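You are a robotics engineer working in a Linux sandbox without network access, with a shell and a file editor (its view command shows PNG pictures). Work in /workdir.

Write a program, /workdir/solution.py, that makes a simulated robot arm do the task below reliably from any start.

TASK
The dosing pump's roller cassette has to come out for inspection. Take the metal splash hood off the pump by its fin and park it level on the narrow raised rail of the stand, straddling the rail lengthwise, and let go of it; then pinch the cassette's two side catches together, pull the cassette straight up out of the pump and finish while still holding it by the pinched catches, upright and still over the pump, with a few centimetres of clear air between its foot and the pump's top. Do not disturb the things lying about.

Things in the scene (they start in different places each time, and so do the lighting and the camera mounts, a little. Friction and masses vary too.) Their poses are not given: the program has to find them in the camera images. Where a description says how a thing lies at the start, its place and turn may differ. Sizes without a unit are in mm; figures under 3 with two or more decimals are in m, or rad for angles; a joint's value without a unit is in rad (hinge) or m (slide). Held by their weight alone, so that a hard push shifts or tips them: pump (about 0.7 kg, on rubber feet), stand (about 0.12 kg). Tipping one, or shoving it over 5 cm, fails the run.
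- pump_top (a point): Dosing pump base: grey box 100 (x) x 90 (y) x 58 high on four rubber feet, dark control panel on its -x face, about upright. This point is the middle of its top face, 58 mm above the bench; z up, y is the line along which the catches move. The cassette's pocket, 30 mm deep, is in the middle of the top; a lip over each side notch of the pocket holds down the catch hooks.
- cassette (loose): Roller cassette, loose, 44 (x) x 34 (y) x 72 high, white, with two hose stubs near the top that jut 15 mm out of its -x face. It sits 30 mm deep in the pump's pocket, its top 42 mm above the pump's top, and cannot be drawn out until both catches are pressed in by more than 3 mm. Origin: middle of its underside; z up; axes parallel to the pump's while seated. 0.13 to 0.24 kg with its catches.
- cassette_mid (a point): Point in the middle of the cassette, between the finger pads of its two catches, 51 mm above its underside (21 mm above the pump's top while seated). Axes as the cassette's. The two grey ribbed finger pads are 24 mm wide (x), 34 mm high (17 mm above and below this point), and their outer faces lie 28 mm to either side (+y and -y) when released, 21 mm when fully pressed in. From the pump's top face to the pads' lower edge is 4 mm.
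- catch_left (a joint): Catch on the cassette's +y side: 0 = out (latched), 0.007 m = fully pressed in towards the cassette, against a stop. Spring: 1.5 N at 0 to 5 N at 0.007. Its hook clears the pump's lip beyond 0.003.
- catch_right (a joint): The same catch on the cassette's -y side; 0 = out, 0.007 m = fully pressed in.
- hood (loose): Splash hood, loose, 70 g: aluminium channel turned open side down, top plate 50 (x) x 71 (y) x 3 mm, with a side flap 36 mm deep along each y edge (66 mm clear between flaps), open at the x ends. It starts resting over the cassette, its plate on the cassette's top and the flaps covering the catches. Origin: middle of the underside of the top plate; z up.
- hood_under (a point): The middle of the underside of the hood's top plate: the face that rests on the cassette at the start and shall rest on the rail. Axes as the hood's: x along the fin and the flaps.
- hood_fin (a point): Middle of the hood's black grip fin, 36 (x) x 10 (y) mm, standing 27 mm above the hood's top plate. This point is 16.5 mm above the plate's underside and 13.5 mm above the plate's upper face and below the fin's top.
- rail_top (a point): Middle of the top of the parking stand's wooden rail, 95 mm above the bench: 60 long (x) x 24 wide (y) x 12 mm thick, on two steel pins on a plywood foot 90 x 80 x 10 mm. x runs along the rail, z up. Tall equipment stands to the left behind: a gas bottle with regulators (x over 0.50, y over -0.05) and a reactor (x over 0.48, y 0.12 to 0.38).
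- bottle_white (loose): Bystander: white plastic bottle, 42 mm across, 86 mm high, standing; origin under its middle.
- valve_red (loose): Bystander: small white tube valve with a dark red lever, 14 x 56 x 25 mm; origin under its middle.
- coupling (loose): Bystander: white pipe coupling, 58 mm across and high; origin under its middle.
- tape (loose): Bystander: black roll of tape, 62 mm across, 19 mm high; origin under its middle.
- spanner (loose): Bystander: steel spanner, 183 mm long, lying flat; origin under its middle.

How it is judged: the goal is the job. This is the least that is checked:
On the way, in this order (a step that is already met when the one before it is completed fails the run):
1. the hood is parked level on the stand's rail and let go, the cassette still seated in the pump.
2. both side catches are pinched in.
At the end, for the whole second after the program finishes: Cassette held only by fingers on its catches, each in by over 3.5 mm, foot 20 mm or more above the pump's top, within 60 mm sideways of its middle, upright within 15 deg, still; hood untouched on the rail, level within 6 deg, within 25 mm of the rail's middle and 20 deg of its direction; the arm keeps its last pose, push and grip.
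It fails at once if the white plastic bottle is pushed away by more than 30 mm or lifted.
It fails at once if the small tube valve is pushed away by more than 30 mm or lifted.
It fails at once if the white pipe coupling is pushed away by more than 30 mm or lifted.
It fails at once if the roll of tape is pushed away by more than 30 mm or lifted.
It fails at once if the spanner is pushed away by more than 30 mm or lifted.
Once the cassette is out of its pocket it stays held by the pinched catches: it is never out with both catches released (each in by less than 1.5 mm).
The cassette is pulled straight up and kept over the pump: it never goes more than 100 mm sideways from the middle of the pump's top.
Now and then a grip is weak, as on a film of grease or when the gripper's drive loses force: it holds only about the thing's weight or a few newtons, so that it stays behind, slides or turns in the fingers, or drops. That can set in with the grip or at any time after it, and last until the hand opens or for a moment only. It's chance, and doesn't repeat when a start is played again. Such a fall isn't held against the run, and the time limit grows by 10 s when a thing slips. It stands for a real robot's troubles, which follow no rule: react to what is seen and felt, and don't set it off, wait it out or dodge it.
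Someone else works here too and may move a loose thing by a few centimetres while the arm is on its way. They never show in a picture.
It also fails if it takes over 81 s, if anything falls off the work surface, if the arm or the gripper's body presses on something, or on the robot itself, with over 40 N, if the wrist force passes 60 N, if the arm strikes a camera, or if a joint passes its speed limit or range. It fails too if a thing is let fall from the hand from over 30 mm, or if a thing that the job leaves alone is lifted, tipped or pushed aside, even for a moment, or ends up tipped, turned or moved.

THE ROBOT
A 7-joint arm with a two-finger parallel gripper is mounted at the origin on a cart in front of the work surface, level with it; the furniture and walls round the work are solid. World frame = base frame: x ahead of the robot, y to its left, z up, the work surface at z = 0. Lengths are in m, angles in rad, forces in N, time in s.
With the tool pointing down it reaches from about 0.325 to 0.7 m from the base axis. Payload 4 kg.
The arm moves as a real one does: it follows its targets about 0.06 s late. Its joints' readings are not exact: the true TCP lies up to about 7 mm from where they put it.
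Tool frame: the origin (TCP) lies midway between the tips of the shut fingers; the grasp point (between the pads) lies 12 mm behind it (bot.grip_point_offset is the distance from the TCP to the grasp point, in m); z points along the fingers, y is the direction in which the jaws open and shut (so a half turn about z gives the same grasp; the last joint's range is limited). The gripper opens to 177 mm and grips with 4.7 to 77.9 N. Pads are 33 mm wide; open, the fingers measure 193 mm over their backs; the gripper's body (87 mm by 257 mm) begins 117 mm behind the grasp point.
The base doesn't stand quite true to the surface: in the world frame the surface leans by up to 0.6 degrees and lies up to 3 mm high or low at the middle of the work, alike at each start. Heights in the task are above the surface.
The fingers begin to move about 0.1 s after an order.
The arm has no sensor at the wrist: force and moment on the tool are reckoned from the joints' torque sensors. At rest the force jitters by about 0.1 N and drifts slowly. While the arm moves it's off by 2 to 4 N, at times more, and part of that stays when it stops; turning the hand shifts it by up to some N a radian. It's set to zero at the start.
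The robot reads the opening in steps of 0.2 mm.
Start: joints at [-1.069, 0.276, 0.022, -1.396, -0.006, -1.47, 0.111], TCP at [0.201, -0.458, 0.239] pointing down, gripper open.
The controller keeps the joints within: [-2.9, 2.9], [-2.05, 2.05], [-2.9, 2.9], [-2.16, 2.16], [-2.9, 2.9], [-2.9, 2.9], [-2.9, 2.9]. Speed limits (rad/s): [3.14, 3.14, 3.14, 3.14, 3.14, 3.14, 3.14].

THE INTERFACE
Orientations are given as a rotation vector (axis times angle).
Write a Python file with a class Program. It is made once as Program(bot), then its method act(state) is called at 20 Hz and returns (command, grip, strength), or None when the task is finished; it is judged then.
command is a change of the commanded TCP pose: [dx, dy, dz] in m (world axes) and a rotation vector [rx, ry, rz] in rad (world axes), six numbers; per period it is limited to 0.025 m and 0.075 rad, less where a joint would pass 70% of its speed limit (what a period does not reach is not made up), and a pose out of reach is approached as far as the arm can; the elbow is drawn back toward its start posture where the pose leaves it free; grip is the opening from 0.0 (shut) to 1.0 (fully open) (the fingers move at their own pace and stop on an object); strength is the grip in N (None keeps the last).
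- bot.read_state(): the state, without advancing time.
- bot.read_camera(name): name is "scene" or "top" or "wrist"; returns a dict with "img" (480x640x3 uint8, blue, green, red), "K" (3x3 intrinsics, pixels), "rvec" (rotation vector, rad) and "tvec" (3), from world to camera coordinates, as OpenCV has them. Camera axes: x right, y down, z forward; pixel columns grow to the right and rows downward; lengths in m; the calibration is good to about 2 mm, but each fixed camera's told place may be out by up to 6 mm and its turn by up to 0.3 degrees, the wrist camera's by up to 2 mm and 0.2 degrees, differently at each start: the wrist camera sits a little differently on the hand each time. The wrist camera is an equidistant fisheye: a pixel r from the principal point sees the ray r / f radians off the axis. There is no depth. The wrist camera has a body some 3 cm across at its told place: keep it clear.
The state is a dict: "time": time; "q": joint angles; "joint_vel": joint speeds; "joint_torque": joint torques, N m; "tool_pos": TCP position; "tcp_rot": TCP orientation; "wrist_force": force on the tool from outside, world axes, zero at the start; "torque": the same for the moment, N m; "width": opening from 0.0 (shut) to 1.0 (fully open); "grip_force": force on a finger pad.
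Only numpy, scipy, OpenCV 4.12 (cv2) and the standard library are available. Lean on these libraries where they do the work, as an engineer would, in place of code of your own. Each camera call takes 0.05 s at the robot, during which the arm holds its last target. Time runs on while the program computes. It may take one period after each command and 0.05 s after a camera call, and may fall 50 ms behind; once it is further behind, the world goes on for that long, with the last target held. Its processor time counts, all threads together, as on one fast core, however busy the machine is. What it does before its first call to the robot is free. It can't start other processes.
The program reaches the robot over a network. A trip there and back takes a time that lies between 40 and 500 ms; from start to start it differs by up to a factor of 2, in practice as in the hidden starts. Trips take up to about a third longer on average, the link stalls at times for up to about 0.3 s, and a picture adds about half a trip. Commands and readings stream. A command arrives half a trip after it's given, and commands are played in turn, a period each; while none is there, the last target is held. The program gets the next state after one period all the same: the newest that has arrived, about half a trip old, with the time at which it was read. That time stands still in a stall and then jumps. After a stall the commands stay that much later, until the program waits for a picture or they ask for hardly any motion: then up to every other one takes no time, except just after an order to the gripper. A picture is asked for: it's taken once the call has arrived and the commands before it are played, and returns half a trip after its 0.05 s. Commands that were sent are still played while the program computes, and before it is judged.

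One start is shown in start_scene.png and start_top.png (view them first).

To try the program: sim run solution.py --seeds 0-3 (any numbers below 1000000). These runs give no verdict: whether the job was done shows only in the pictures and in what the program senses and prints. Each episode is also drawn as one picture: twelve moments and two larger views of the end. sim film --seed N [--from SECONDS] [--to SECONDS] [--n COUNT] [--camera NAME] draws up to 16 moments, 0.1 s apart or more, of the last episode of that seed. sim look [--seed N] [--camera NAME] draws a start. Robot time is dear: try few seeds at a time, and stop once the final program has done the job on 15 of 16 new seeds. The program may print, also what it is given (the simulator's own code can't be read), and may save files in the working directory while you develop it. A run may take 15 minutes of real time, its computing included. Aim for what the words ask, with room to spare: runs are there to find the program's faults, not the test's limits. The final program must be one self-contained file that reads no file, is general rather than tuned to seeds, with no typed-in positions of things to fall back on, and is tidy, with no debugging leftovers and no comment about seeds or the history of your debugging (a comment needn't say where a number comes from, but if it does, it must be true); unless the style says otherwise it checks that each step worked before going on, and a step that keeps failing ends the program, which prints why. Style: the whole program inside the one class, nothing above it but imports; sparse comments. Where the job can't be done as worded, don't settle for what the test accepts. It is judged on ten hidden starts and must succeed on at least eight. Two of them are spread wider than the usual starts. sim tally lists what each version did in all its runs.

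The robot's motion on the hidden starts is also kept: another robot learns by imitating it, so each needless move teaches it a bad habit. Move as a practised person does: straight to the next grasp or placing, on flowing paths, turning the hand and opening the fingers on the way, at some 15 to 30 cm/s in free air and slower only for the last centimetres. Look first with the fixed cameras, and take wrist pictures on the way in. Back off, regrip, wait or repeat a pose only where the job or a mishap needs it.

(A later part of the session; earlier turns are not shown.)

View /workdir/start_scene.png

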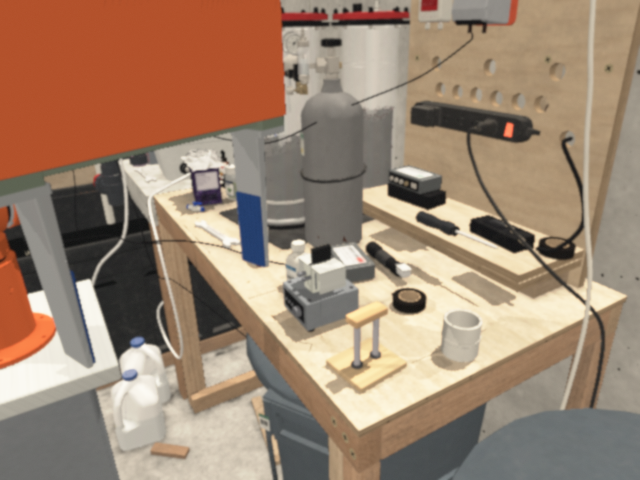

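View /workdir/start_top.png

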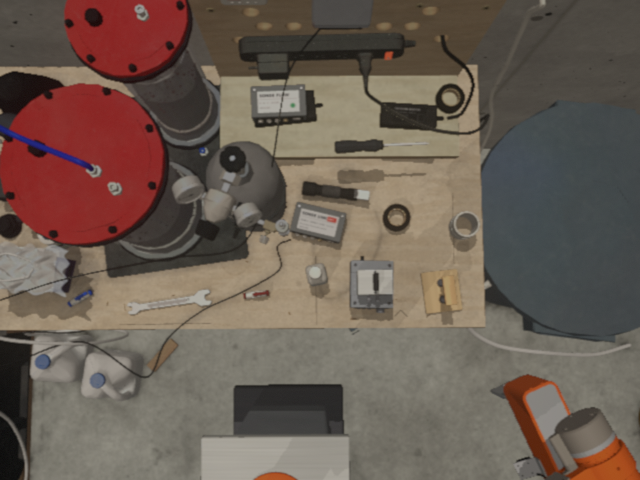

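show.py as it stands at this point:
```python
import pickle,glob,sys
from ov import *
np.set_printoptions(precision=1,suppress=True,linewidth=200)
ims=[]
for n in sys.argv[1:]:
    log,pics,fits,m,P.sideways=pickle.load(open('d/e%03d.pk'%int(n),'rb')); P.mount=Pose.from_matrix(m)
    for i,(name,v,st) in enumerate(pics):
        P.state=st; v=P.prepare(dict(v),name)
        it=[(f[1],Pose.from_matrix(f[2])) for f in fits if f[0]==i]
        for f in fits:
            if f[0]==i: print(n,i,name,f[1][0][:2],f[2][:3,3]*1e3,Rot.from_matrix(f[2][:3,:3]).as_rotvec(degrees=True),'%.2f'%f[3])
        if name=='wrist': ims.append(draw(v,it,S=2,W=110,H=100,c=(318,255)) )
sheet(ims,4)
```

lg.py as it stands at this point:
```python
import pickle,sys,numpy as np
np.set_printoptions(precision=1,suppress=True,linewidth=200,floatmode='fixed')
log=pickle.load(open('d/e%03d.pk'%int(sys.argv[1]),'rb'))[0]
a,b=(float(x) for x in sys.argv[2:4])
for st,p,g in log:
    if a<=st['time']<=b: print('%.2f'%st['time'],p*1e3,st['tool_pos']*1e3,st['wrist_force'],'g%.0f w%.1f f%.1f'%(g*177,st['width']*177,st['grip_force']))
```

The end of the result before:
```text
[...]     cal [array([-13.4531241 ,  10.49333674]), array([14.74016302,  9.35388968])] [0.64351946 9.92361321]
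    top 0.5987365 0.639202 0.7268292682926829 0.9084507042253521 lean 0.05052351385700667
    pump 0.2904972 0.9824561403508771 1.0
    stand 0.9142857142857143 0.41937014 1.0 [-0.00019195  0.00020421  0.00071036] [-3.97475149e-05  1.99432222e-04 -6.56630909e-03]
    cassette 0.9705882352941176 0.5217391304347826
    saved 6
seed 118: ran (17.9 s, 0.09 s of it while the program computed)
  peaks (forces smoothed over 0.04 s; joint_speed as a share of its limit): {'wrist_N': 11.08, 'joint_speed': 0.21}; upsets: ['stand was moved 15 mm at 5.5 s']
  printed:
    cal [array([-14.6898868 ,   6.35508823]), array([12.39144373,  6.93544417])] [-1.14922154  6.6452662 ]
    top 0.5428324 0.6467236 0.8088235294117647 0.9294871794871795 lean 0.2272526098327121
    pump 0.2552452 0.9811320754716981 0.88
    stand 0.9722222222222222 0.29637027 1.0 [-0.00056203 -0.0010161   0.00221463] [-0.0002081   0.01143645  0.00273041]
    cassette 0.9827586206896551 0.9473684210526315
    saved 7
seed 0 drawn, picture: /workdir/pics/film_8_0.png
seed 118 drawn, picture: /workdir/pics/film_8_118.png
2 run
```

```bash
cd /workdir; python3 show.py 6 7; python3 lg.py 7 3 20
```

View /workdir/m.png

View /workdir/pics/film_8_118.png

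```text
6 0 top (0.05, 0.045) [ 472.6 -152.7    0. ] [ 0.  0. 18.] 0.73
6 0 top (0.045, 0.04) [ 541.2 -403.7   -0. ] [ 0.  -0.   0.6] 0.91
6 1 wrist (0.025, 0.0355) [ 476.5 -151.5  101.2] [-0.  -0.  20.6] 1.00
6 1 wrist (0.05, 0.045) [ 473.3 -149.    -2.4] [-0.   0.  18.3] 0.98
6 2 wrist (0.025, 0.0355) [ 499.  -411.6  148.1] [-0.4 -0.2  0.2] 0.91
6 2 wrist (0.045, 0.04) [ 545.4 -401.5   -4.7] [ 0.5 -0.1  1.8] 1.00
6 4 wrist (0.05, 0.045) [ 473.1 -149.3   -2.5] [-0.   0.  18.6] 0.97
6 4 wrist (0.022, 0.017) [ 473.4 -150.    25.5] [ 0.   0.  18.8] 0.52
7 0 top (0.05, 0.045) [ 468.7 -145.3    0. ] [  0.   -0.  -16.1] 0.81
7 0 top (0.045, 0.04) [ 508.1 -379.9   -0. ] [ -0.    0.  -19.6] 0.93
7 1 wrist (0.025, 0.0355) [ 476.7 -144.1  103.5] [ -0.1   0.  -14.4] 0.88
7 1 wrist (0.05, 0.045) [ 479.3 -141.1   -3. ] [ -0.    0.  -16.6] 0.98
7 2 wrist (0.025, 0.0355) [ 467.9 -372.   144.3] [ -0.4  -0.7 -20.7] 0.97
7 2 wrist (0.045, 0.04) [ 505.9 -374.    -4.3] [  0.2  -0.  -19.2] 1.00
7 4 wrist (0.05, 0.045) [ 479.1 -141.3   -3.1] [ -0.    0.  -16.6] 0.98
7 4 wrist (0.022, 0.017) [ 478.7 -141.9   24.3] [  0.    0.  -16.7] 0.95
3.02 [ 467.3 -145.2  158.1] [ 465.8 -146.2  159.6] [-1.7 -1.5  2.6] g40 w40.0 f0.0
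3.07 [ 469.0 -145.0  154.8] [ 465.8 -146.3  159.4] [-1.3 -1.5  1.5] g40 w40.0 f0.0
3.11 [ 471.1 -144.8  150.7] [ 465.8 -146.4  159.3] [-1.3 -1.7  0.4] g40 w40.0 f0.0
3.17 [ 473.2 -144.5  146.5] [ 465.7 -146.7  159.0] [-0.7 -2.1 -0.3] g40 w40.0 f0.0
3.22 [ 475.0 -144.3  142.3] [ 465.5 -147.0  158.4] [-2.4 -2.3 -0.0] g40 w40.0 f0.0
3.27 [ 476.1 -144.2  138.4] [ 466.1 -147.0  157.1] [-2.2 -1.2 -0.4] g40 w40.0 f0.0
3.33 [ 476.6 -144.1  134.6] [ 467.4 -146.8  155.2] [-2.6 -0.6 -0.1] g40 w40.0 f0.0
3.36 [ 476.7 -144.1  130.9] [ 468.9 -146.8  153.6] [-1.1 -1.5  2.3] g40 w40.0 f0.0
3.42 [ 476.7 -144.1  127.2] [ 472.6 -146.6  149.2] [ 0.2 -0.6 -0.3] g40 w40.0 f0.0
3.47 [ 476.7 -144.1  123.6] [ 475.2 -146.4  146.2] [-0.4  1.5  0.1] g40 w40.0 f0.0
3.51 [ 476.7 -144.1  120.1] [ 477.2 -146.3  142.9] [ 0.9 -0.4 -0.3] g40 w40.0 f0.0
3.57 [ 476.7 -144.1  117.3] [ 478.5 -145.9  138.0] [-1.8 -0.5  0.7] g40 w40.0 f0.0
3.62 [ 476.7 -144.1  115.5] [ 478.5 -145.7  134.0] [-1.2 -0.8 -2.5] g40 w40.0 f0.0
3.66 [ 476.7 -144.1  114.7] [ 478.6 -145.7  131.6] [-1.0 -2.2 -0.4] g40 w40.0 f0.0
3.73 [ 476.7 -144.1  114.5] [ 478.6 -145.7  126.9] [ 0.2 -2.0  2.5] g40 w40.0 f0.0
3.77 [ 476.7 -144.1  114.5] [ 478.3 -145.7  123.1] [-1.0 -0.8  0.1] g0 w40.0 f0.0
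3.83 [ 476.7 -144.1  114.5] [ 478.1 -145.6  119.5] [ 0.5 -1.6 -1.7] g0 w40.0 f0.0
3.87 [ 476.7 -144.1  114.5] [ 477.9 -145.6  116.8] [ 1.9 -0.6 -1.4] g0 w40.0 f0.0
3.92 [ 476.7 -144.1  114.5] [ 477.8 -145.6  114.1] [ 0.2 -2.0 -1.5] g0 w40.0 f0.0
3.97 [ 476.7 -144.1  114.5] [ 477.7 -145.6  113.0] [-0.6  0.8 -0.2] g0 w40.0 f0.0
4.02 [ 476.7 -144.1  114.5] [ 477.8 -145.9  112.6] [-0.5 -0.2 -1.6] g0 w40.0 f0.0
4.08 [ 476.7 -144.1  114.5] [ 477.4 -146.1  112.3] [ 0.6 -0.2  0.4] g0 w40.0 f0.0
4.11 [ 476.7 -144.1  114.5] [ 477.1 -146.2  112.2] [ 0.1  0.4 -0.1] g0 w39.3 f0.0
4.17 [ 476.7 -144.1  114.5] [ 476.6 -146.0  111.7] [-0.4  0.4  1.1] g0 w30.5 f0.0
4.22 [ 476.7 -144.1  114.5] [ 476.1 -145.8  111.4] [0.9 0.2 0.4] g0 w21.5 f0.0
4.27 [ 476.7 -144.1  114.5] [ 475.9 -145.6  111.2] [ 0.3  0.4 -0.5] g0 w13.6 f0.0
4.32 [ 476.7 -144.1  114.5] [ 476.2 -145.6  111.4] [ 0.4  0.0 -1.9] g0 w9.9 f24.9
4.38 [ 476.7 -144.1  114.5] [ 476.4 -145.6  111.5] [ 0.3 -0.4 -1.4] g0 w9.9 f24.9
4.42 [ 476.7 -144.1  114.5] [ 476.7 -145.6  111.7] [ 1.1  0.2 -0.4] g0 w9.9 f24.9
4.47 [ 476.7 -144.1  114.8] [ 477.0 -145.6  111.9] [ 0.6  0.8 -1.4] g0 w9.9 f24.9
4.51 [ 476.7 -144.1  116.2] [ 477.1 -145.6  112.0] [ 0.1  0.6 -2.3] g0 w9.9 f24.9
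4.56 [ 476.7 -144.1  119.1] [ 477.3 -145.6  112.1] [-1.2  0.7 -2.0] g0 w9.9 f24.9
4.62 [ 476.7 -144.1  123.7] [ 477.6 -145.6  112.3] [-1.6  0.7 -1.8] g0 w9.9 f24.9
4.67 [ 476.7 -144.1  129.3] [ 477.6 -145.6  112.3] [-1.4  1.1 -2.2] g0 w9.9 f24.9
4.71 [ 476.7 -144.1  135.3] [ 477.7 -145.6  112.4] [-1.4  1.5 -2.0] g0 w9.9 f24.9
4.78 [ 476.7 -144.1  141.2] [ 478.0 -145.6  112.7] [-1.1  1.4 -2.7] g0 w9.9 f24.9
4.83 [ 476.7 -144.1  147.1] [ 478.3 -145.7  113.6] [-0.1 -0.6 -3.1] g0 w9.9 f24.9
4.85 [ 476.7 -144.7  152.8] [ 478.2 -145.6  114.1] [-0.7 -0.3 -2.5] g0 w9.9 f24.9
4.92 [ 476.6 -147.6  157.3] [ 477.4 -145.4  118.1] [-1.6 -2.2 -1.3] g0 w9.9 f24.9
4.97 [ 476.4 -153.7  160.1] [ 477.5 -145.5  123.5] [-1.1 -2.0 -1.3] g0 w9.9 f24.9
5.02 [ 476.2 -163.3  161.3] [ 477.9 -145.6  128.7] [-0.0 -0.3 -2.1] g0 w9.9 f24.9
5.08 [ 475.8 -175.0  161.4] [ 478.2 -145.6  136.0] [-0.8 -0.6 -2.6] g0 w9.9 f24.9
5.12 [ 475.5 -187.3  161.2] [ 478.2 -145.7  142.0] [-0.6  0.8 -1.7] g0 w9.9 f24.9
5.17 [ 475.1 -199.7  161.0] [ 478.3 -146.0  147.9] [-1.2  0.5 -0.5] g0 w9.9 f24.9
5.22 [ 474.8 -212.0  160.8] [ 478.6 -147.5  153.0] [ 0.3 -0.7  0.4] g0 w9.9 f24.9
5.27 [ 474.4 -224.4  160.6] [ 478.9 -150.6  156.4] [-0.1  0.1  0.6] g0 w9.9 f24.9
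5.33 [ 474.1 -236.7  160.3] [ 478.9 -159.6  160.1] [-1.1  4.3  2.1] g0 w9.9 f24.9
5.37 [ 473.7 -249.1  160.1] [ 478.9 -168.8  161.1] [0.4 0.6 0.9] g0 w9.9 f24.9
5.42 [ 473.4 -261.5  159.9] [ 478.3 -181.0  161.2] [-1.1  0.2 -0.8] g0 w9.9 f24.9
5.47 [ 473.1 -273.8  159.7] [ 477.5 -195.8  160.9] [-0.7 -0.9  1.4] g0 w9.9 f24.9
5.53 [ 472.7 -286.2  159.4] [ 477.1 -208.3  160.6] [-1.0  0.5  1.1] g0 w9.9 f24.9
5.57 [ 472.4 -298.5  159.2] [ 476.8 -218.7  160.4] [ 0.1 -0.5 -1.1] g0 w9.9 f24.9
5.62 [ 472.0 -310.9  159.0] [ 476.5 -231.1  160.2] [-0.7  1.7 -1.2] g0 w9.9 f24.9
5.67 [ 471.7 -323.2  158.8] [ 476.1 -243.5  159.9] [-0.5  0.3 -2.5] g0 w9.9 f24.9
5.72 [ 471.3 -335.6  158.6] [ 475.7 -257.9  159.7] [-0.4  0.9 -0.8] g0 w9.9 f24.9
5.78 [ 471.0 -347.3  158.3] [ 475.4 -270.3  159.5] [-0.4  0.2 -1.3] g0 w9.9 f24.9
5.83 [ 470.7 -356.8  158.2] [ 475.1 -282.6  159.2] [-1.6  0.3 -2.5] g0 w9.9 f24.9
5.88 [ 470.6 -363.0  158.1] [ 474.7 -295.0  159.0] [ 0.2  0.0 -0.4] g0 w9.9 f24.9
5.92 [ 470.5 -365.8  158.0] [ 474.4 -307.4  158.8] [ 0.2 -1.4 -0.1] g0 w9.9 f24.9
5.97 [ 470.5 -366.5  158.0] [ 474.2 -317.7  158.6] [ 0.9  0.7 -2.0] g0 w9.9 f24.9
6.01 [ 467.2 -372.7  157.3] [ 473.9 -328.0  158.4] [-1.2  1.1 -1.5] g0 w9.9 f24.9
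6.44 [ 468.3 -372.8  156.5] [ 473.9 -365.3  156.7] [ 0.2 -0.8 -1.4] g0 w9.9 f24.9
6.47 [ 470.7 -372.9  154.7] [ 473.5 -365.6  156.6] [-0.2 -0.6 -2.1] g0 w9.9 f24.9
6.53 [ 474.4 -373.2  151.9] [ 473.1 -366.2  156.5] [ 0.4 -1.2 -2.1] g0 w9.9 f24.9
6.58 [ 478.9 -373.5  148.5] [ 473.0 -366.3  156.4] [-0.4 -1.3 -2.2] g0 w9.9 f24.9
6.64 [ 483.6 -373.8  145.0] [ 473.2 -366.1  156.2] [-1.5 -1.2 -1.4] g0 w9.9 f24.9
6.69 [ 488.4 -374.1  141.4] [ 473.5 -365.9  155.8] [-2.4 -2.0 -0.5] g0 w9.9 f24.9
6.74 [ 493.2 -374.4  137.8] [ 474.7 -365.8  154.9] [-1.1 -2.4 -0.3] g0 w9.9 f24.9
6.78 [ 497.7 -374.7  134.3] [ 476.1 -365.7  153.4] [-1.6 -1.4 -0.1] g0 w9.9 f24.9
6.83 [ 501.3 -375.0  130.7] [ 478.6 -366.1  151.0] [-0.1 -1.3  0.3] g0 w9.9 f24.9
6.89 [ 503.7 -375.2  127.3] [ 482.9 -367.0  147.6] [-1.2 -1.4 -0.5] g0 w9.9 f24.9
6.93 [ 504.8 -375.2  123.9] [ 486.8 -367.7  144.6] [ 0.8 -2.1  0.1] g0 w9.9 f24.9
6.99 [ 505.1 -375.2  120.6] [ 492.1 -368.5  140.2] [-0.6  0.2 -0.4] g0 w9.9 f24.9
7.04 [ 505.1 -375.2  117.2] [ 496.8 -369.2  136.5] [-0.9  0.1 -0.9] g0 w9.9 f24.9
7.09 [ 505.1 -375.2  114.1] [ 501.4 -369.7  133.0] [-0.9 -1.7 -0.3] g0 w9.9 f24.9
7.13 [ 505.1 -375.2  111.5] [ 504.8 -369.9  130.0] [ 0.5 -2.8 -0.1] g0 w9.9 f24.9
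7.19 [ 505.1 -375.2  109.8] [ 508.0 -370.2  125.9] [ 1.4 -1.7 -2.3] g0 w9.9 f24.9
7.24 [ 505.1 -375.2  109.1] [ 509.6 -370.4  122.9] [-0.6 -1.1  0.5] g0 w9.9 f24.9
7.28 [ 505.1 -375.2  108.9] [ 510.9 -371.3  121.6] [ 1.2 -0.4  0.8] g0 w9.9 f24.9
7.33 [ 505.1 -375.2  108.9] [ 511.8 -372.0  118.8] [-0.2 -0.9  0.0] g0 w9.9 f24.9
7.39 [ 505.1 -375.2  108.9] [ 511.2 -371.7  114.8] [-0.2  0.3 -1.9] g0 w9.9 f24.9
7.44 [ 505.1 -375.2  108.9] [ 510.6 -371.5  111.7] [-1.6  0.5 -2.2] g0 w9.9 f24.9
7.47 [ 505.1 -375.2  108.9] [ 510.5 -371.3  110.5] [-0.8  0.1 -1.6] g0 w9.9 f24.9
7.49 [ 505.1 -375.2  108.9] [ 510.3 -371.2  109.6] [-1.3 -0.4 -1.2] g0 w9.9 f24.9
7.49 [ 505.1 -375.2  108.8] [ 510.3 -371.2  109.6] [-1.3 -0.4 -1.2] g0 w9.9 f24.9
7.49 [ 505.1 -375.2  108.7] [ 510.3 -371.2  109.6] [-1.3 -0.4 -1.2] g0 w9.9 f24.9
7.49 [ 505.1 -375.2  108.5] [ 510.3 -371.2  109.6] [-1.3 -0.4 -1.2] g0 w9.9 f24.9
7.49 [ 505.1 -375.2  108.3] [ 510.3 -371.2  109.6] [-1.3 -0.4 -1.2] g0 w9.9 f24.9
7.79 [ 505.1 -375.2  108.0] [ 510.2 -370.4  107.7] [-2.3 -0.7 -0.9] g0 w9.9 f24.9
7.84 [ 505.1 -375.2  107.8] [ 510.1 -370.3  107.6] [-2.2 -0.1 -1.1] g0 w9.9 f24.9
7.87 [ 505.1 -375.2  107.5] [ 510.1 -370.3  107.6] [-2.2  0.2 -0.7] g0 w9.9 f24.9
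7.94 [ 505.1 -375.2  107.3] [ 510.2 -370.0  107.5] [-1.9 -0.5 -0.3] g0 w9.9 f24.9
7.99 [ 505.1 -375.2  107.1] [ 510.3 -369.7  107.4] [-1.2 -0.6  0.4] g0 w9.9 f24.9
8.02 [ 505.1 -375.2  106.8] [ 510.3 -369.6  107.3] [-0.5 -1.4  0.0] g0 w9.9 f24.9
8.09 [ 505.1 -375.2  106.6] [ 510.3 -369.8  107.2] [ 0.2 -1.2  0.3] g0 w9.9 f24.9
8.14 [ 505.1 -375.2  106.3] [ 510.2 -369.9  107.0] [ 0.4 -0.7  0.4] g0 w9.9 f24.9
8.18 [ 505.1 -375.2  106.1] [ 510.1 -370.0  106.9] [-0.6 -0.8  0.4] g0 w9.9 f24.9
8.22 [ 505.1 -375.2  105.8] [ 510.1 -370.1  106.8] [-0.6 -1.0  0.3] g0 w9.9 f24.9
8.29 [ 505.1 -375.2  105.6] [ 510.0 -370.3  106.6] [ 0.3 -0.5  0.7] g0 w9.9 f24.9
8.34 [ 505.1 -375.2  105.3] [ 509.9 -370.4  106.3] [ 0.3 -0.7  0.3] g0 w9.9 f24.9
8.39 [ 505.1 -375.2  105.1] [ 509.8 -370.4  106.0] [ 0.8 -0.3  0.3] g0 w9.9 f24.9
8.44 [ 505.1 -375.2  104.9] [ 509.8 -370.5  105.7] [-0.2 -1.3 -0.5] g0 w9.9 f24.9
8.48 [ 505.1 -375.2  104.6] [ 509.7 -370.5  105.5] [-0.2 -1.5  0.3] g0 w9.9 f24.9
8.54 [ 505.1 -375.2  104.4] [ 509.7 -370.5  105.1] [ 0.5 -0.7 -0.3] g0 w9.9 f24.9
8.57 [ 505.1 -375.2  104.1] [ 509.7 -370.5  104.9] [ 0.4 -0.2 -0.5] g0 w9.9 f24.9
8.64 [ 505.1 -375.2  103.9] [ 509.7 -370.6  104.6] [-0.5 -0.4 -1.3] g0 w9.9 f24.9
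8.69 [ 505.1 -375.2  103.6] [ 509.7 -370.6  104.3] [-0.6 -0.3 -1.1] g0 w9.9 f24.9
8.74 [ 505.1 -375.2  103.4] [ 509.7 -370.6  104.1] [-0.7  0.3 -1.0] g0 w9.9 f24.9
8.78 [ 505.1 -375.2  103.2] [ 509.6 -370.6  103.9] [-0.1  0.2 -0.6] g0 w9.9 f24.9
8.84 [ 505.1 -375.2  102.9] [ 509.7 -370.6  103.7] [-0.1  0.4  0.3] g0 w9.9 f24.9
8.88 [ 505.1 -375.2  102.7] [ 509.8 -370.7  103.7] [-0.5  0.8  1.1] g0 w9.9 f24.9
8.94 [ 505.1 -375.2  102.4] [ 509.9 -370.9  103.6] [-1.4  0.5  1.8] g0 w9.9 f24.9
8.98 [ 505.1 -375.2  102.2] [ 510.0 -370.9  103.6] [-1.5  0.8  2.6] g0 w9.9 f24.9
9.04 [ 505.1 -375.2  102.2] [ 510.2 -371.0  103.6] [-2.1  1.4  3.5] g0 w9.9 f24.9
9.09 [ 505.1 -375.2  102.2] [ 510.2 -371.1  103.5] [-2.0  1.2  5.8] g0 w9.9 f25.0
9.14 [ 505.1 -375.2  102.2] [ 510.4 -371.2  103.5] [-2.6  0.4  6.4] g0 w9.9 f25.0
9.17 [ 505.1 -375.2  102.2] [ 510.4 -371.3  103.5] [-2.8  0.6  6.8] g0 w9.9 f24.9
9.24 [ 511.0 -371.7  103.4] [ 510.6 -371.4  103.5] [-2.7  1.2  7.8] g76 w9.9 f25.0
9.66 [ 511.0 -371.7  103.4] [ 511.0 -371.7  103.4] [-1.3  0.4  9.8] g76 w9.9 f25.0
9.71 [ 511.0 -371.7  103.4] [ 511.0 -371.7  103.4] [-1.3  0.5  9.6] g76 w9.9 f25.0
9.74 [ 511.0 -371.7  103.4] [ 511.1 -371.7  103.4] [-1.2  0.4  9.5] g76 w9.9 f25.0
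9.78 [ 511.0 -371.7  103.4] [ 511.0 -371.7  103.4] [-1.3  0.6  9.5] g76 w9.9 f25.0
9.85 [ 511.0 -371.7  103.4] [ 511.0 -371.7  103.4] [-1.2  0.5  9.5] g76 w9.9 f25.0
9.91 [ 511.0 -371.7  103.7] [ 511.1 -371.7  103.3] [ 1.0 -1.7  1.7] g76 w10.1 f0.2
9.95 [ 510.8 -371.8  105.0] [ 510.2 -371.0  101.7] [ 1.3  0.4 -2.7] g76 w14.1 f0.0
10.01 [ 510.4 -372.0  107.9] [ 509.6 -370.5  100.6] [ 0.6 -0.4  0.3] g76 w23.7 f0.0
10.06 [ 509.8 -372.4  112.4] [ 509.6 -370.5  100.4] [ 0.1 -0.5 -0.1] g76 w33.0 f0.0
10.09 [ 509.1 -372.8  117.9] [ 509.6 -370.5  100.4] [ 0.2 -0.5 -0.1] g76 w39.7 f0.0
10.13 [ 508.4 -373.2  123.8] [ 509.6 -370.5  100.4] [ 0.4 -0.4 -0.1] g76 w47.9 f0.0
10.19 [ 507.7 -373.7  129.6] [ 509.6 -370.5  100.4] [ 0.6 -0.6 -0.2] g76 w59.5 f0.0
10.26 [ 506.9 -374.1  135.4] [ 509.1 -370.4  100.3] [ 0.5 -2.0  1.3] g76 w71.0 f0.0
10.31 [ 506.1 -373.9  140.9] [ 507.3 -369.5  100.4] [ 0.6 -1.2 -1.1] g76 w74.4 f0.0
10.35 [ 505.3 -371.4  145.2] [ 506.3 -369.3  102.8] [ 0.3 -0.6 -2.0] g76 w75.3 f0.0
10.40 [ 504.2 -365.5  147.8] [ 506.0 -370.1  108.5] [-0.4 -3.0 -2.1] g76 w75.8 f0.0
10.46 [ 503.0 -356.1  148.6] [ 506.0 -371.3  116.7] [-0.1 -1.2 -2.3] g76 w76.0 f0.0
10.50 [ 501.7 -344.4  148.3] [ 505.7 -372.0  122.5] [-2.4 -0.1 -1.3] g76 w76.0 f0.0
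10.55 [ 500.3 -332.1  147.6] [ 505.2 -372.7  129.1] [-1.6 -1.8 -1.9] g76 w76.0 f0.0
10.61 [ 499.0 -319.8  146.9] [ 504.5 -373.0  136.3] [ 1.0 -0.7  1.0] g76 w76.0 f0.0
10.65 [ 497.6 -307.5  146.2] [ 503.3 -372.6  140.5] [-0.5 -0.2 -0.6] g76 w76.0 f0.0
10.70 [ 496.3 -295.2  145.6] [ 501.5 -371.5  145.2] [ 0.9 -5.7  2.7] g76 w76.0 f0.0
10.76 [ 494.9 -282.8  144.9] [ 497.7 -364.4  148.0] [-2.5 -5.0  0.7] g76 w76.0 f0.0
10.80 [ 493.6 -270.5  144.2] [ 497.3 -353.8  147.9] [3.0 0.1 2.7] g76 w76.0 f0.0
10.85 [ 492.2 -258.2  143.5] [ 497.9 -338.9  147.1] [-1.2 -1.8  1.4] g76 w76.0 f0.0
10.91 [ 490.9 -245.9  142.8] [ 499.3 -320.3  146.1] [-3.1  0.9  1.1] g76 w76.0 f0.0
10.92 [ 489.5 -233.6  142.1] [ 499.5 -317.6  146.0] [-0.8  2.6  0.3] g76 w76.0 f0.0
10.92 [ 488.1 -221.2  141.4] [ 499.5 -317.6  146.0] [-0.8  2.6  0.3] g76 w76.0 f0.0
10.92 [ 486.8 -208.9  140.8] [ 499.5 -317.6  146.0] [-0.8  2.6  0.3] g76 w76.0 f0.0
10.92 [ 485.4 -196.6  140.1] [ 499.5 -317.6  146.0] [-0.8  2.6  0.3] g76 w76.0 f0.0
10.92 [ 484.1 -184.3  139.4] [ 499.5 -317.6  146.0] [-0.8  2.6  0.3] g76 w76.0 f0.0
11.21 [ 482.7 -171.9  138.7] [ 494.0 -268.2  143.7] [-1.0  0.0  1.3] g76 w76.0 f0.0
11.24 [ 481.5 -160.3  138.1] [ 493.7 -268.6  143.7] [-1.3  0.6  1.3] g76 w76.0 f0.0
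11.31 [ 480.4 -150.8  137.5] [ 493.5 -269.0  143.5] [0.3 0.6 2.8] g76 w76.0 f0.0
11.34 [ 479.7 -144.6  137.2] [ 492.4 -269.4  142.6] [ 6.6 -5.4 -2.5] g76 w76.0 f0.0
11.41 [ 479.4 -141.8  137.0] [ 485.2 -257.6  140.8] [-3.2 -4.1  1.4] g76 w76.0 f0.0
11.44 [ 479.4 -141.1  137.0] [ 485.6 -247.1  140.1] [-0.2 -1.7  0.7] g76 w76.0 f0.0
11.49 [ 478.0 -141.6  134.8] [ 486.7 -231.2  139.4] [-0.3 -2.8 -0.0] g76 w76.0 f0.0
12.12 [ 478.1 -141.6  133.6] [ 478.2 -140.3  134.8] [-0.5 -1.3  0.9] g76 w76.0 f0.0
12.18 [ 478.1 -141.7  131.1] [ 478.2 -140.3  134.7] [-0.3 -0.7  1.5] g76 w76.0 f0.0
12.20 [ 478.2 -141.7  127.3] [ 478.1 -140.3  134.7] [-0.3 -1.0  1.5] g76 w76.0 f0.0
12.25 [ 478.4 -141.8  122.5] [ 478.1 -140.2  134.6] [-0.4 -0.6  0.9] g76 w76.0 f0.0
12.32 [ 478.5 -141.8  117.6] [ 478.1 -140.2  134.6] [-0.4 -1.4  0.3] g76 w76.0 f0.0
12.38 [ 478.6 -141.9  112.8] [ 478.3 -140.2  134.6] [-0.2 -1.6  0.8] g76 w76.0 f0.0
12.43 [ 478.7 -141.9  108.3] [ 478.5 -140.3  134.2] [-1.2 -1.6  0.7] g76 w76.0 f0.0
12.47 [ 478.7 -141.9  104.1] [ 478.9 -140.4  132.6] [-1.1 -2.3  0.5] g76 w76.0 f0.0
12.53 [ 478.8 -141.9  100.1] [ 479.0 -140.4  129.0] [-0.6 -1.8  0.6] g76 w76.0 f0.0
12.57 [ 478.8 -141.9   96.1] [ 478.9 -140.2  124.1] [-2.2 -0.7 -0.2] g76 w76.0 f0.0
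12.62 [ 478.8 -141.9   92.1] [ 478.7 -140.1  119.6] [-1.1 -1.9  0.0] g76 w76.0 f0.0
12.66 [ 478.8 -141.9   88.2] [ 478.7 -140.0  115.3] [-1.1 -2.9  0.1] g76 w76.0 f0.0
12.72 [ 478.8 -141.9   84.2] [ 478.6 -140.1  109.5] [ 0.3 -0.3 -0.9] g76 w76.0 f0.0
12.77 [ 478.8 -141.9   80.2] [ 478.7 -140.2  105.0] [-0.1  1.2  0.7] g76 w76.0 f0.0
12.82 [ 478.8 -141.9   76.2] [ 478.7 -140.2  100.2] [ 1.0 -0.9 -1.5] g76 w76.0 f0.0
12.88 [ 478.8 -141.9   72.5] [ 478.8 -140.3   96.1] [-0.3 -1.5 -0.2] g76 w76.0 f0.0
12.93 [ 478.8 -141.9   69.4] [ 478.8 -140.4   92.1] [-0.0 -0.4 -0.5] g76 w76.0 f0.0
12.97 [ 478.8 -141.9   67.4] [ 478.8 -140.5   88.1] [-0.3 -1.1  0.6] g76 w76.0 f0.0
13.01 [ 478.8 -141.9   66.5] [ 478.8 -140.5   85.5] [ 1.0 -2.0  1.2] g76 w76.0 f0.0
13.07 [ 478.8 -141.9   66.3] [ 478.8 -140.6   80.2] [-0.1 -0.2  0.9] g76 w76.0 f0.0
13.12 [ 478.8 -141.9   66.3] [ 478.8 -140.7   76.2] [-0.9 -0.2  0.2] g0 w76.0 f0.0
13.18 [ 478.8 -141.9   66.3] [ 478.7 -140.8   72.4] [ 0.4 -0.6  1.7] g0 w76.0 f0.0
13.21 [ 478.8 -141.9   66.3] [ 478.6 -140.9   70.2] [-0.9 -1.4  0.3] g0 w76.0 f0.0
13.27 [ 478.8 -141.9   66.3] [ 478.5 -140.8   67.3] [-0.3 -0.3  0.2] g0 w76.0 f0.0
13.32 [ 478.8 -141.9   66.3] [ 478.5 -140.7   66.0] [-0.1 -0.6  0.5] g0 w76.0 f0.0
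13.35 [ 478.8 -141.9   66.3] [ 478.5 -140.7   65.6] [-0.3 -0.5  0.4] g0 w76.0 f0.0
13.42 [ 478.8 -141.9   66.3] [ 478.6 -140.6   65.5] [-0.5 -0.7  0.3] g0 w76.0 f0.0
13.46 [ 478.8 -141.9   66.3] [ 478.5 -140.5   65.5] [-0.5 -0.5 -0.8] g0 w74.5 f0.0
13.53 [ 478.8 -141.9   66.3] [ 478.2 -140.4   65.4] [-0.3 -0.4 -0.0] g0 w65.2 f0.0
13.57 [ 478.8 -141.9   66.3] [ 478.1 -140.7   65.4] [-0.4 -2.3  1.1] g0 w56.0 f0.9
13.62 [ 478.8 -141.9   66.3] [ 477.9 -141.3   65.5] [-1.4 -1.1  2.7] g0 w46.3 f3.9
13.68 [ 478.8 -141.9   66.3] [ 478.5 -141.6   66.0] [ 1.3 -3.1  2.4] g0 w39.3 f25.2
13.71 [ 478.8 -141.9   66.3] [ 478.8 -141.6   65.8] [-0.6 -1.2  9.7] g0 w39.5 f25.1
13.76 [ 478.8 -141.9   66.3] [ 478.7 -141.6   65.9] [-0.6 -2.0  5.8] g0 w39.5 f25.1
13.82 [ 478.8 -141.9   66.3] [ 478.7 -141.6   65.9] [-1.1 -1.8  5.7] g0 w39.5 f25.0
13.85 [ 478.8 -141.9   66.3] [ 478.7 -141.6   65.9] [-1.3 -1.6  5.3] g0 w39.5 f25.0
13.93 [ 478.7 -141.6   66.0] [ 478.7 -141.6   65.9] [-1.4 -1.4  5.6] g0 w39.5 f25.0
14.33 [ 478.7 -141.6   66.9] [ 478.7 -141.6   65.9] [-1.3 -1.8  5.7] g0 w39.5 f25.0
14.37 [ 478.7 -141.6   68.8] [ 478.7 -141.6   65.9] [-1.4 -1.9  5.9] g0 w39.5 f25.0
14.43 [ 478.7 -141.6   71.7] [ 478.7 -141.6   65.9] [-1.4 -1.8  5.9] g0 w39.5 f25.0
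14.47 [ 478.7 -141.7   75.3] [ 478.7 -141.6   65.9] [-1.3 -1.9  5.8] g0 w39.5 f25.0
14.53 [ 478.7 -141.7   79.2] [ 478.7 -141.6   65.8] [-1.1 -1.8  5.4] g0 w39.5 f25.0
14.57 [ 478.7 -141.7   83.0] [ 478.7 -141.6   65.9] [-1.0 -1.9  4.1] g0 w39.3 f25.0
14.63 [ 478.7 -141.7   86.8] [ 478.3 -141.4   66.0] [ 0.3 -2.1 -0.2] g0 w39.3 f25.0
14.68 [ 478.7 -141.7   90.6] [ 477.1 -141.0   66.1] [ 1.5 -2.6 -3.8] g0 w39.3 f24.9
14.72 [ 478.7 -141.8   94.4] [ 477.1 -141.0   67.5] [ 1.3 -3.2 -5.4] g0 w39.3 f24.9
14.78 [ 478.7 -141.8   98.2] [ 477.2 -141.0   70.9] [-0.6 -3.3 -2.6] g0 w39.3 f24.9
14.82 [ 478.7 -141.8  102.0] [ 477.2 -141.0   75.0] [ 0.8 -3.7 -4.0] g0 w39.3 f24.9
14.87 [ 478.7 -141.8  105.8] [ 477.2 -141.0   78.5] [ 0.9 -2.0 -1.3] g0 w39.3 f24.9
14.93 [ 478.7 -141.8  109.6] [ 477.3 -141.0   84.2] [ 1.6 -3.8 -2.9] g0 w39.3 f24.9
14.97 [ 478.7 -141.8  113.4] [ 477.3 -141.0   87.6] [-1.2 -3.0 -3.3] g0 w39.3 f24.9
15.03 [ 478.7 -141.9  117.2] [ 477.3 -141.1   91.7] [-1.9 -3.0 -4.0] g0 w39.3 f24.9
15.08 [ 478.7 -141.9  121.0] [ 477.4 -141.0   96.4] [-1.6 -3.7 -0.7] g0 w39.3 f25.0
15.13 [ 478.7 -141.9  124.8] [ 478.2 -139.8  100.5] [ 0.4 -0.8 -2.9] g0 w39.3 f25.0
15.17 [ 478.8 -141.9  128.4] [ 478.8 -138.9  103.3] [-1.1 -0.9 -3.4] g0 w39.3 f25.0
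15.23 [ 478.8 -141.9  131.3] [ 479.5 -137.5  108.6] [-0.3 -0.5 -3.9] g0 w39.3 f25.0
15.28 [ 478.8 -141.9  133.2] [ 479.3 -138.1  112.5] [-1.2 -1.6 -3.8] g0 w39.3 f25.0
15.33 [ 478.8 -141.9  134.1] [ 479.2 -138.4  116.3] [-1.4  0.7 -2.0] g0 w39.3 f25.0
15.38 [ 478.8 -141.9  134.3] [ 479.2 -138.7  120.2] [ 0.5 -0.2 -2.0] g0 w39.3 f25.0
15.43 [ 478.8 -141.9  134.3] [ 479.2 -138.9  123.4] [-2.2 -1.0 -2.2] g0 w39.3 f25.0
15.47 [ 478.8 -141.9  134.3] [ 479.2 -139.1  127.1] [-1.4 -1.9 -2.0] g0 w39.3 f25.0
15.53 [ 478.8 -141.9  134.3] [ 479.3 -139.4  130.9] [-0.7 -0.3 -1.6] g0 w39.3 f25.0
15.57 [ 478.8 -141.9  134.3] [ 479.4 -139.6  132.8] [ 1.0 -0.9 -1.8] g0 w39.3 f25.0
15.62 [ 478.8 -141.9  134.3] [ 479.3 -139.8  133.9] [ 0.4 -0.9 -0.4] g0 w39.3 f25.0
15.68 [ 478.8 -141.9  134.3] [ 479.1 -140.1  134.3] [-0.5 -0.5 -1.6] g0 w39.3 f25.0
15.73 [ 478.4 -141.3  134.3] [ 478.8 -140.4  134.3] [-0.4  0.2 -2.0] g0 w39.3 f25.0
16.14 [ 478.4 -141.3  134.3] [ 478.7 -141.1  134.5] [ 1.4 -1.5 -3.5] g0 w39.3 f25.0
16.18 [ 478.4 -141.3  134.3] [ 478.7 -141.0  134.5] [ 1.9 -1.3 -3.2] g0 w39.3 f25.0
16.23 [ 478.4 -141.3  134.3] [ 478.8 -140.9  134.5] [ 2.0 -1.2 -2.8] g0 w39.3 f25.0
16.29 [ 478.4 -141.3  134.3] [ 478.8 -140.8  134.5] [ 1.8 -1.3 -2.9] g0 w39.3 f25.0
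16.34 [ 478.4 -141.3  134.3] [ 478.8 -140.8  134.5] [ 1.9 -0.8 -2.3] g0 w39.3 f25.0
16.38 [ 478.4 -141.3  134.3] [ 478.8 -140.8  134.5] [ 1.9 -1.1 -2.2] g0 w39.3 f25.0
```

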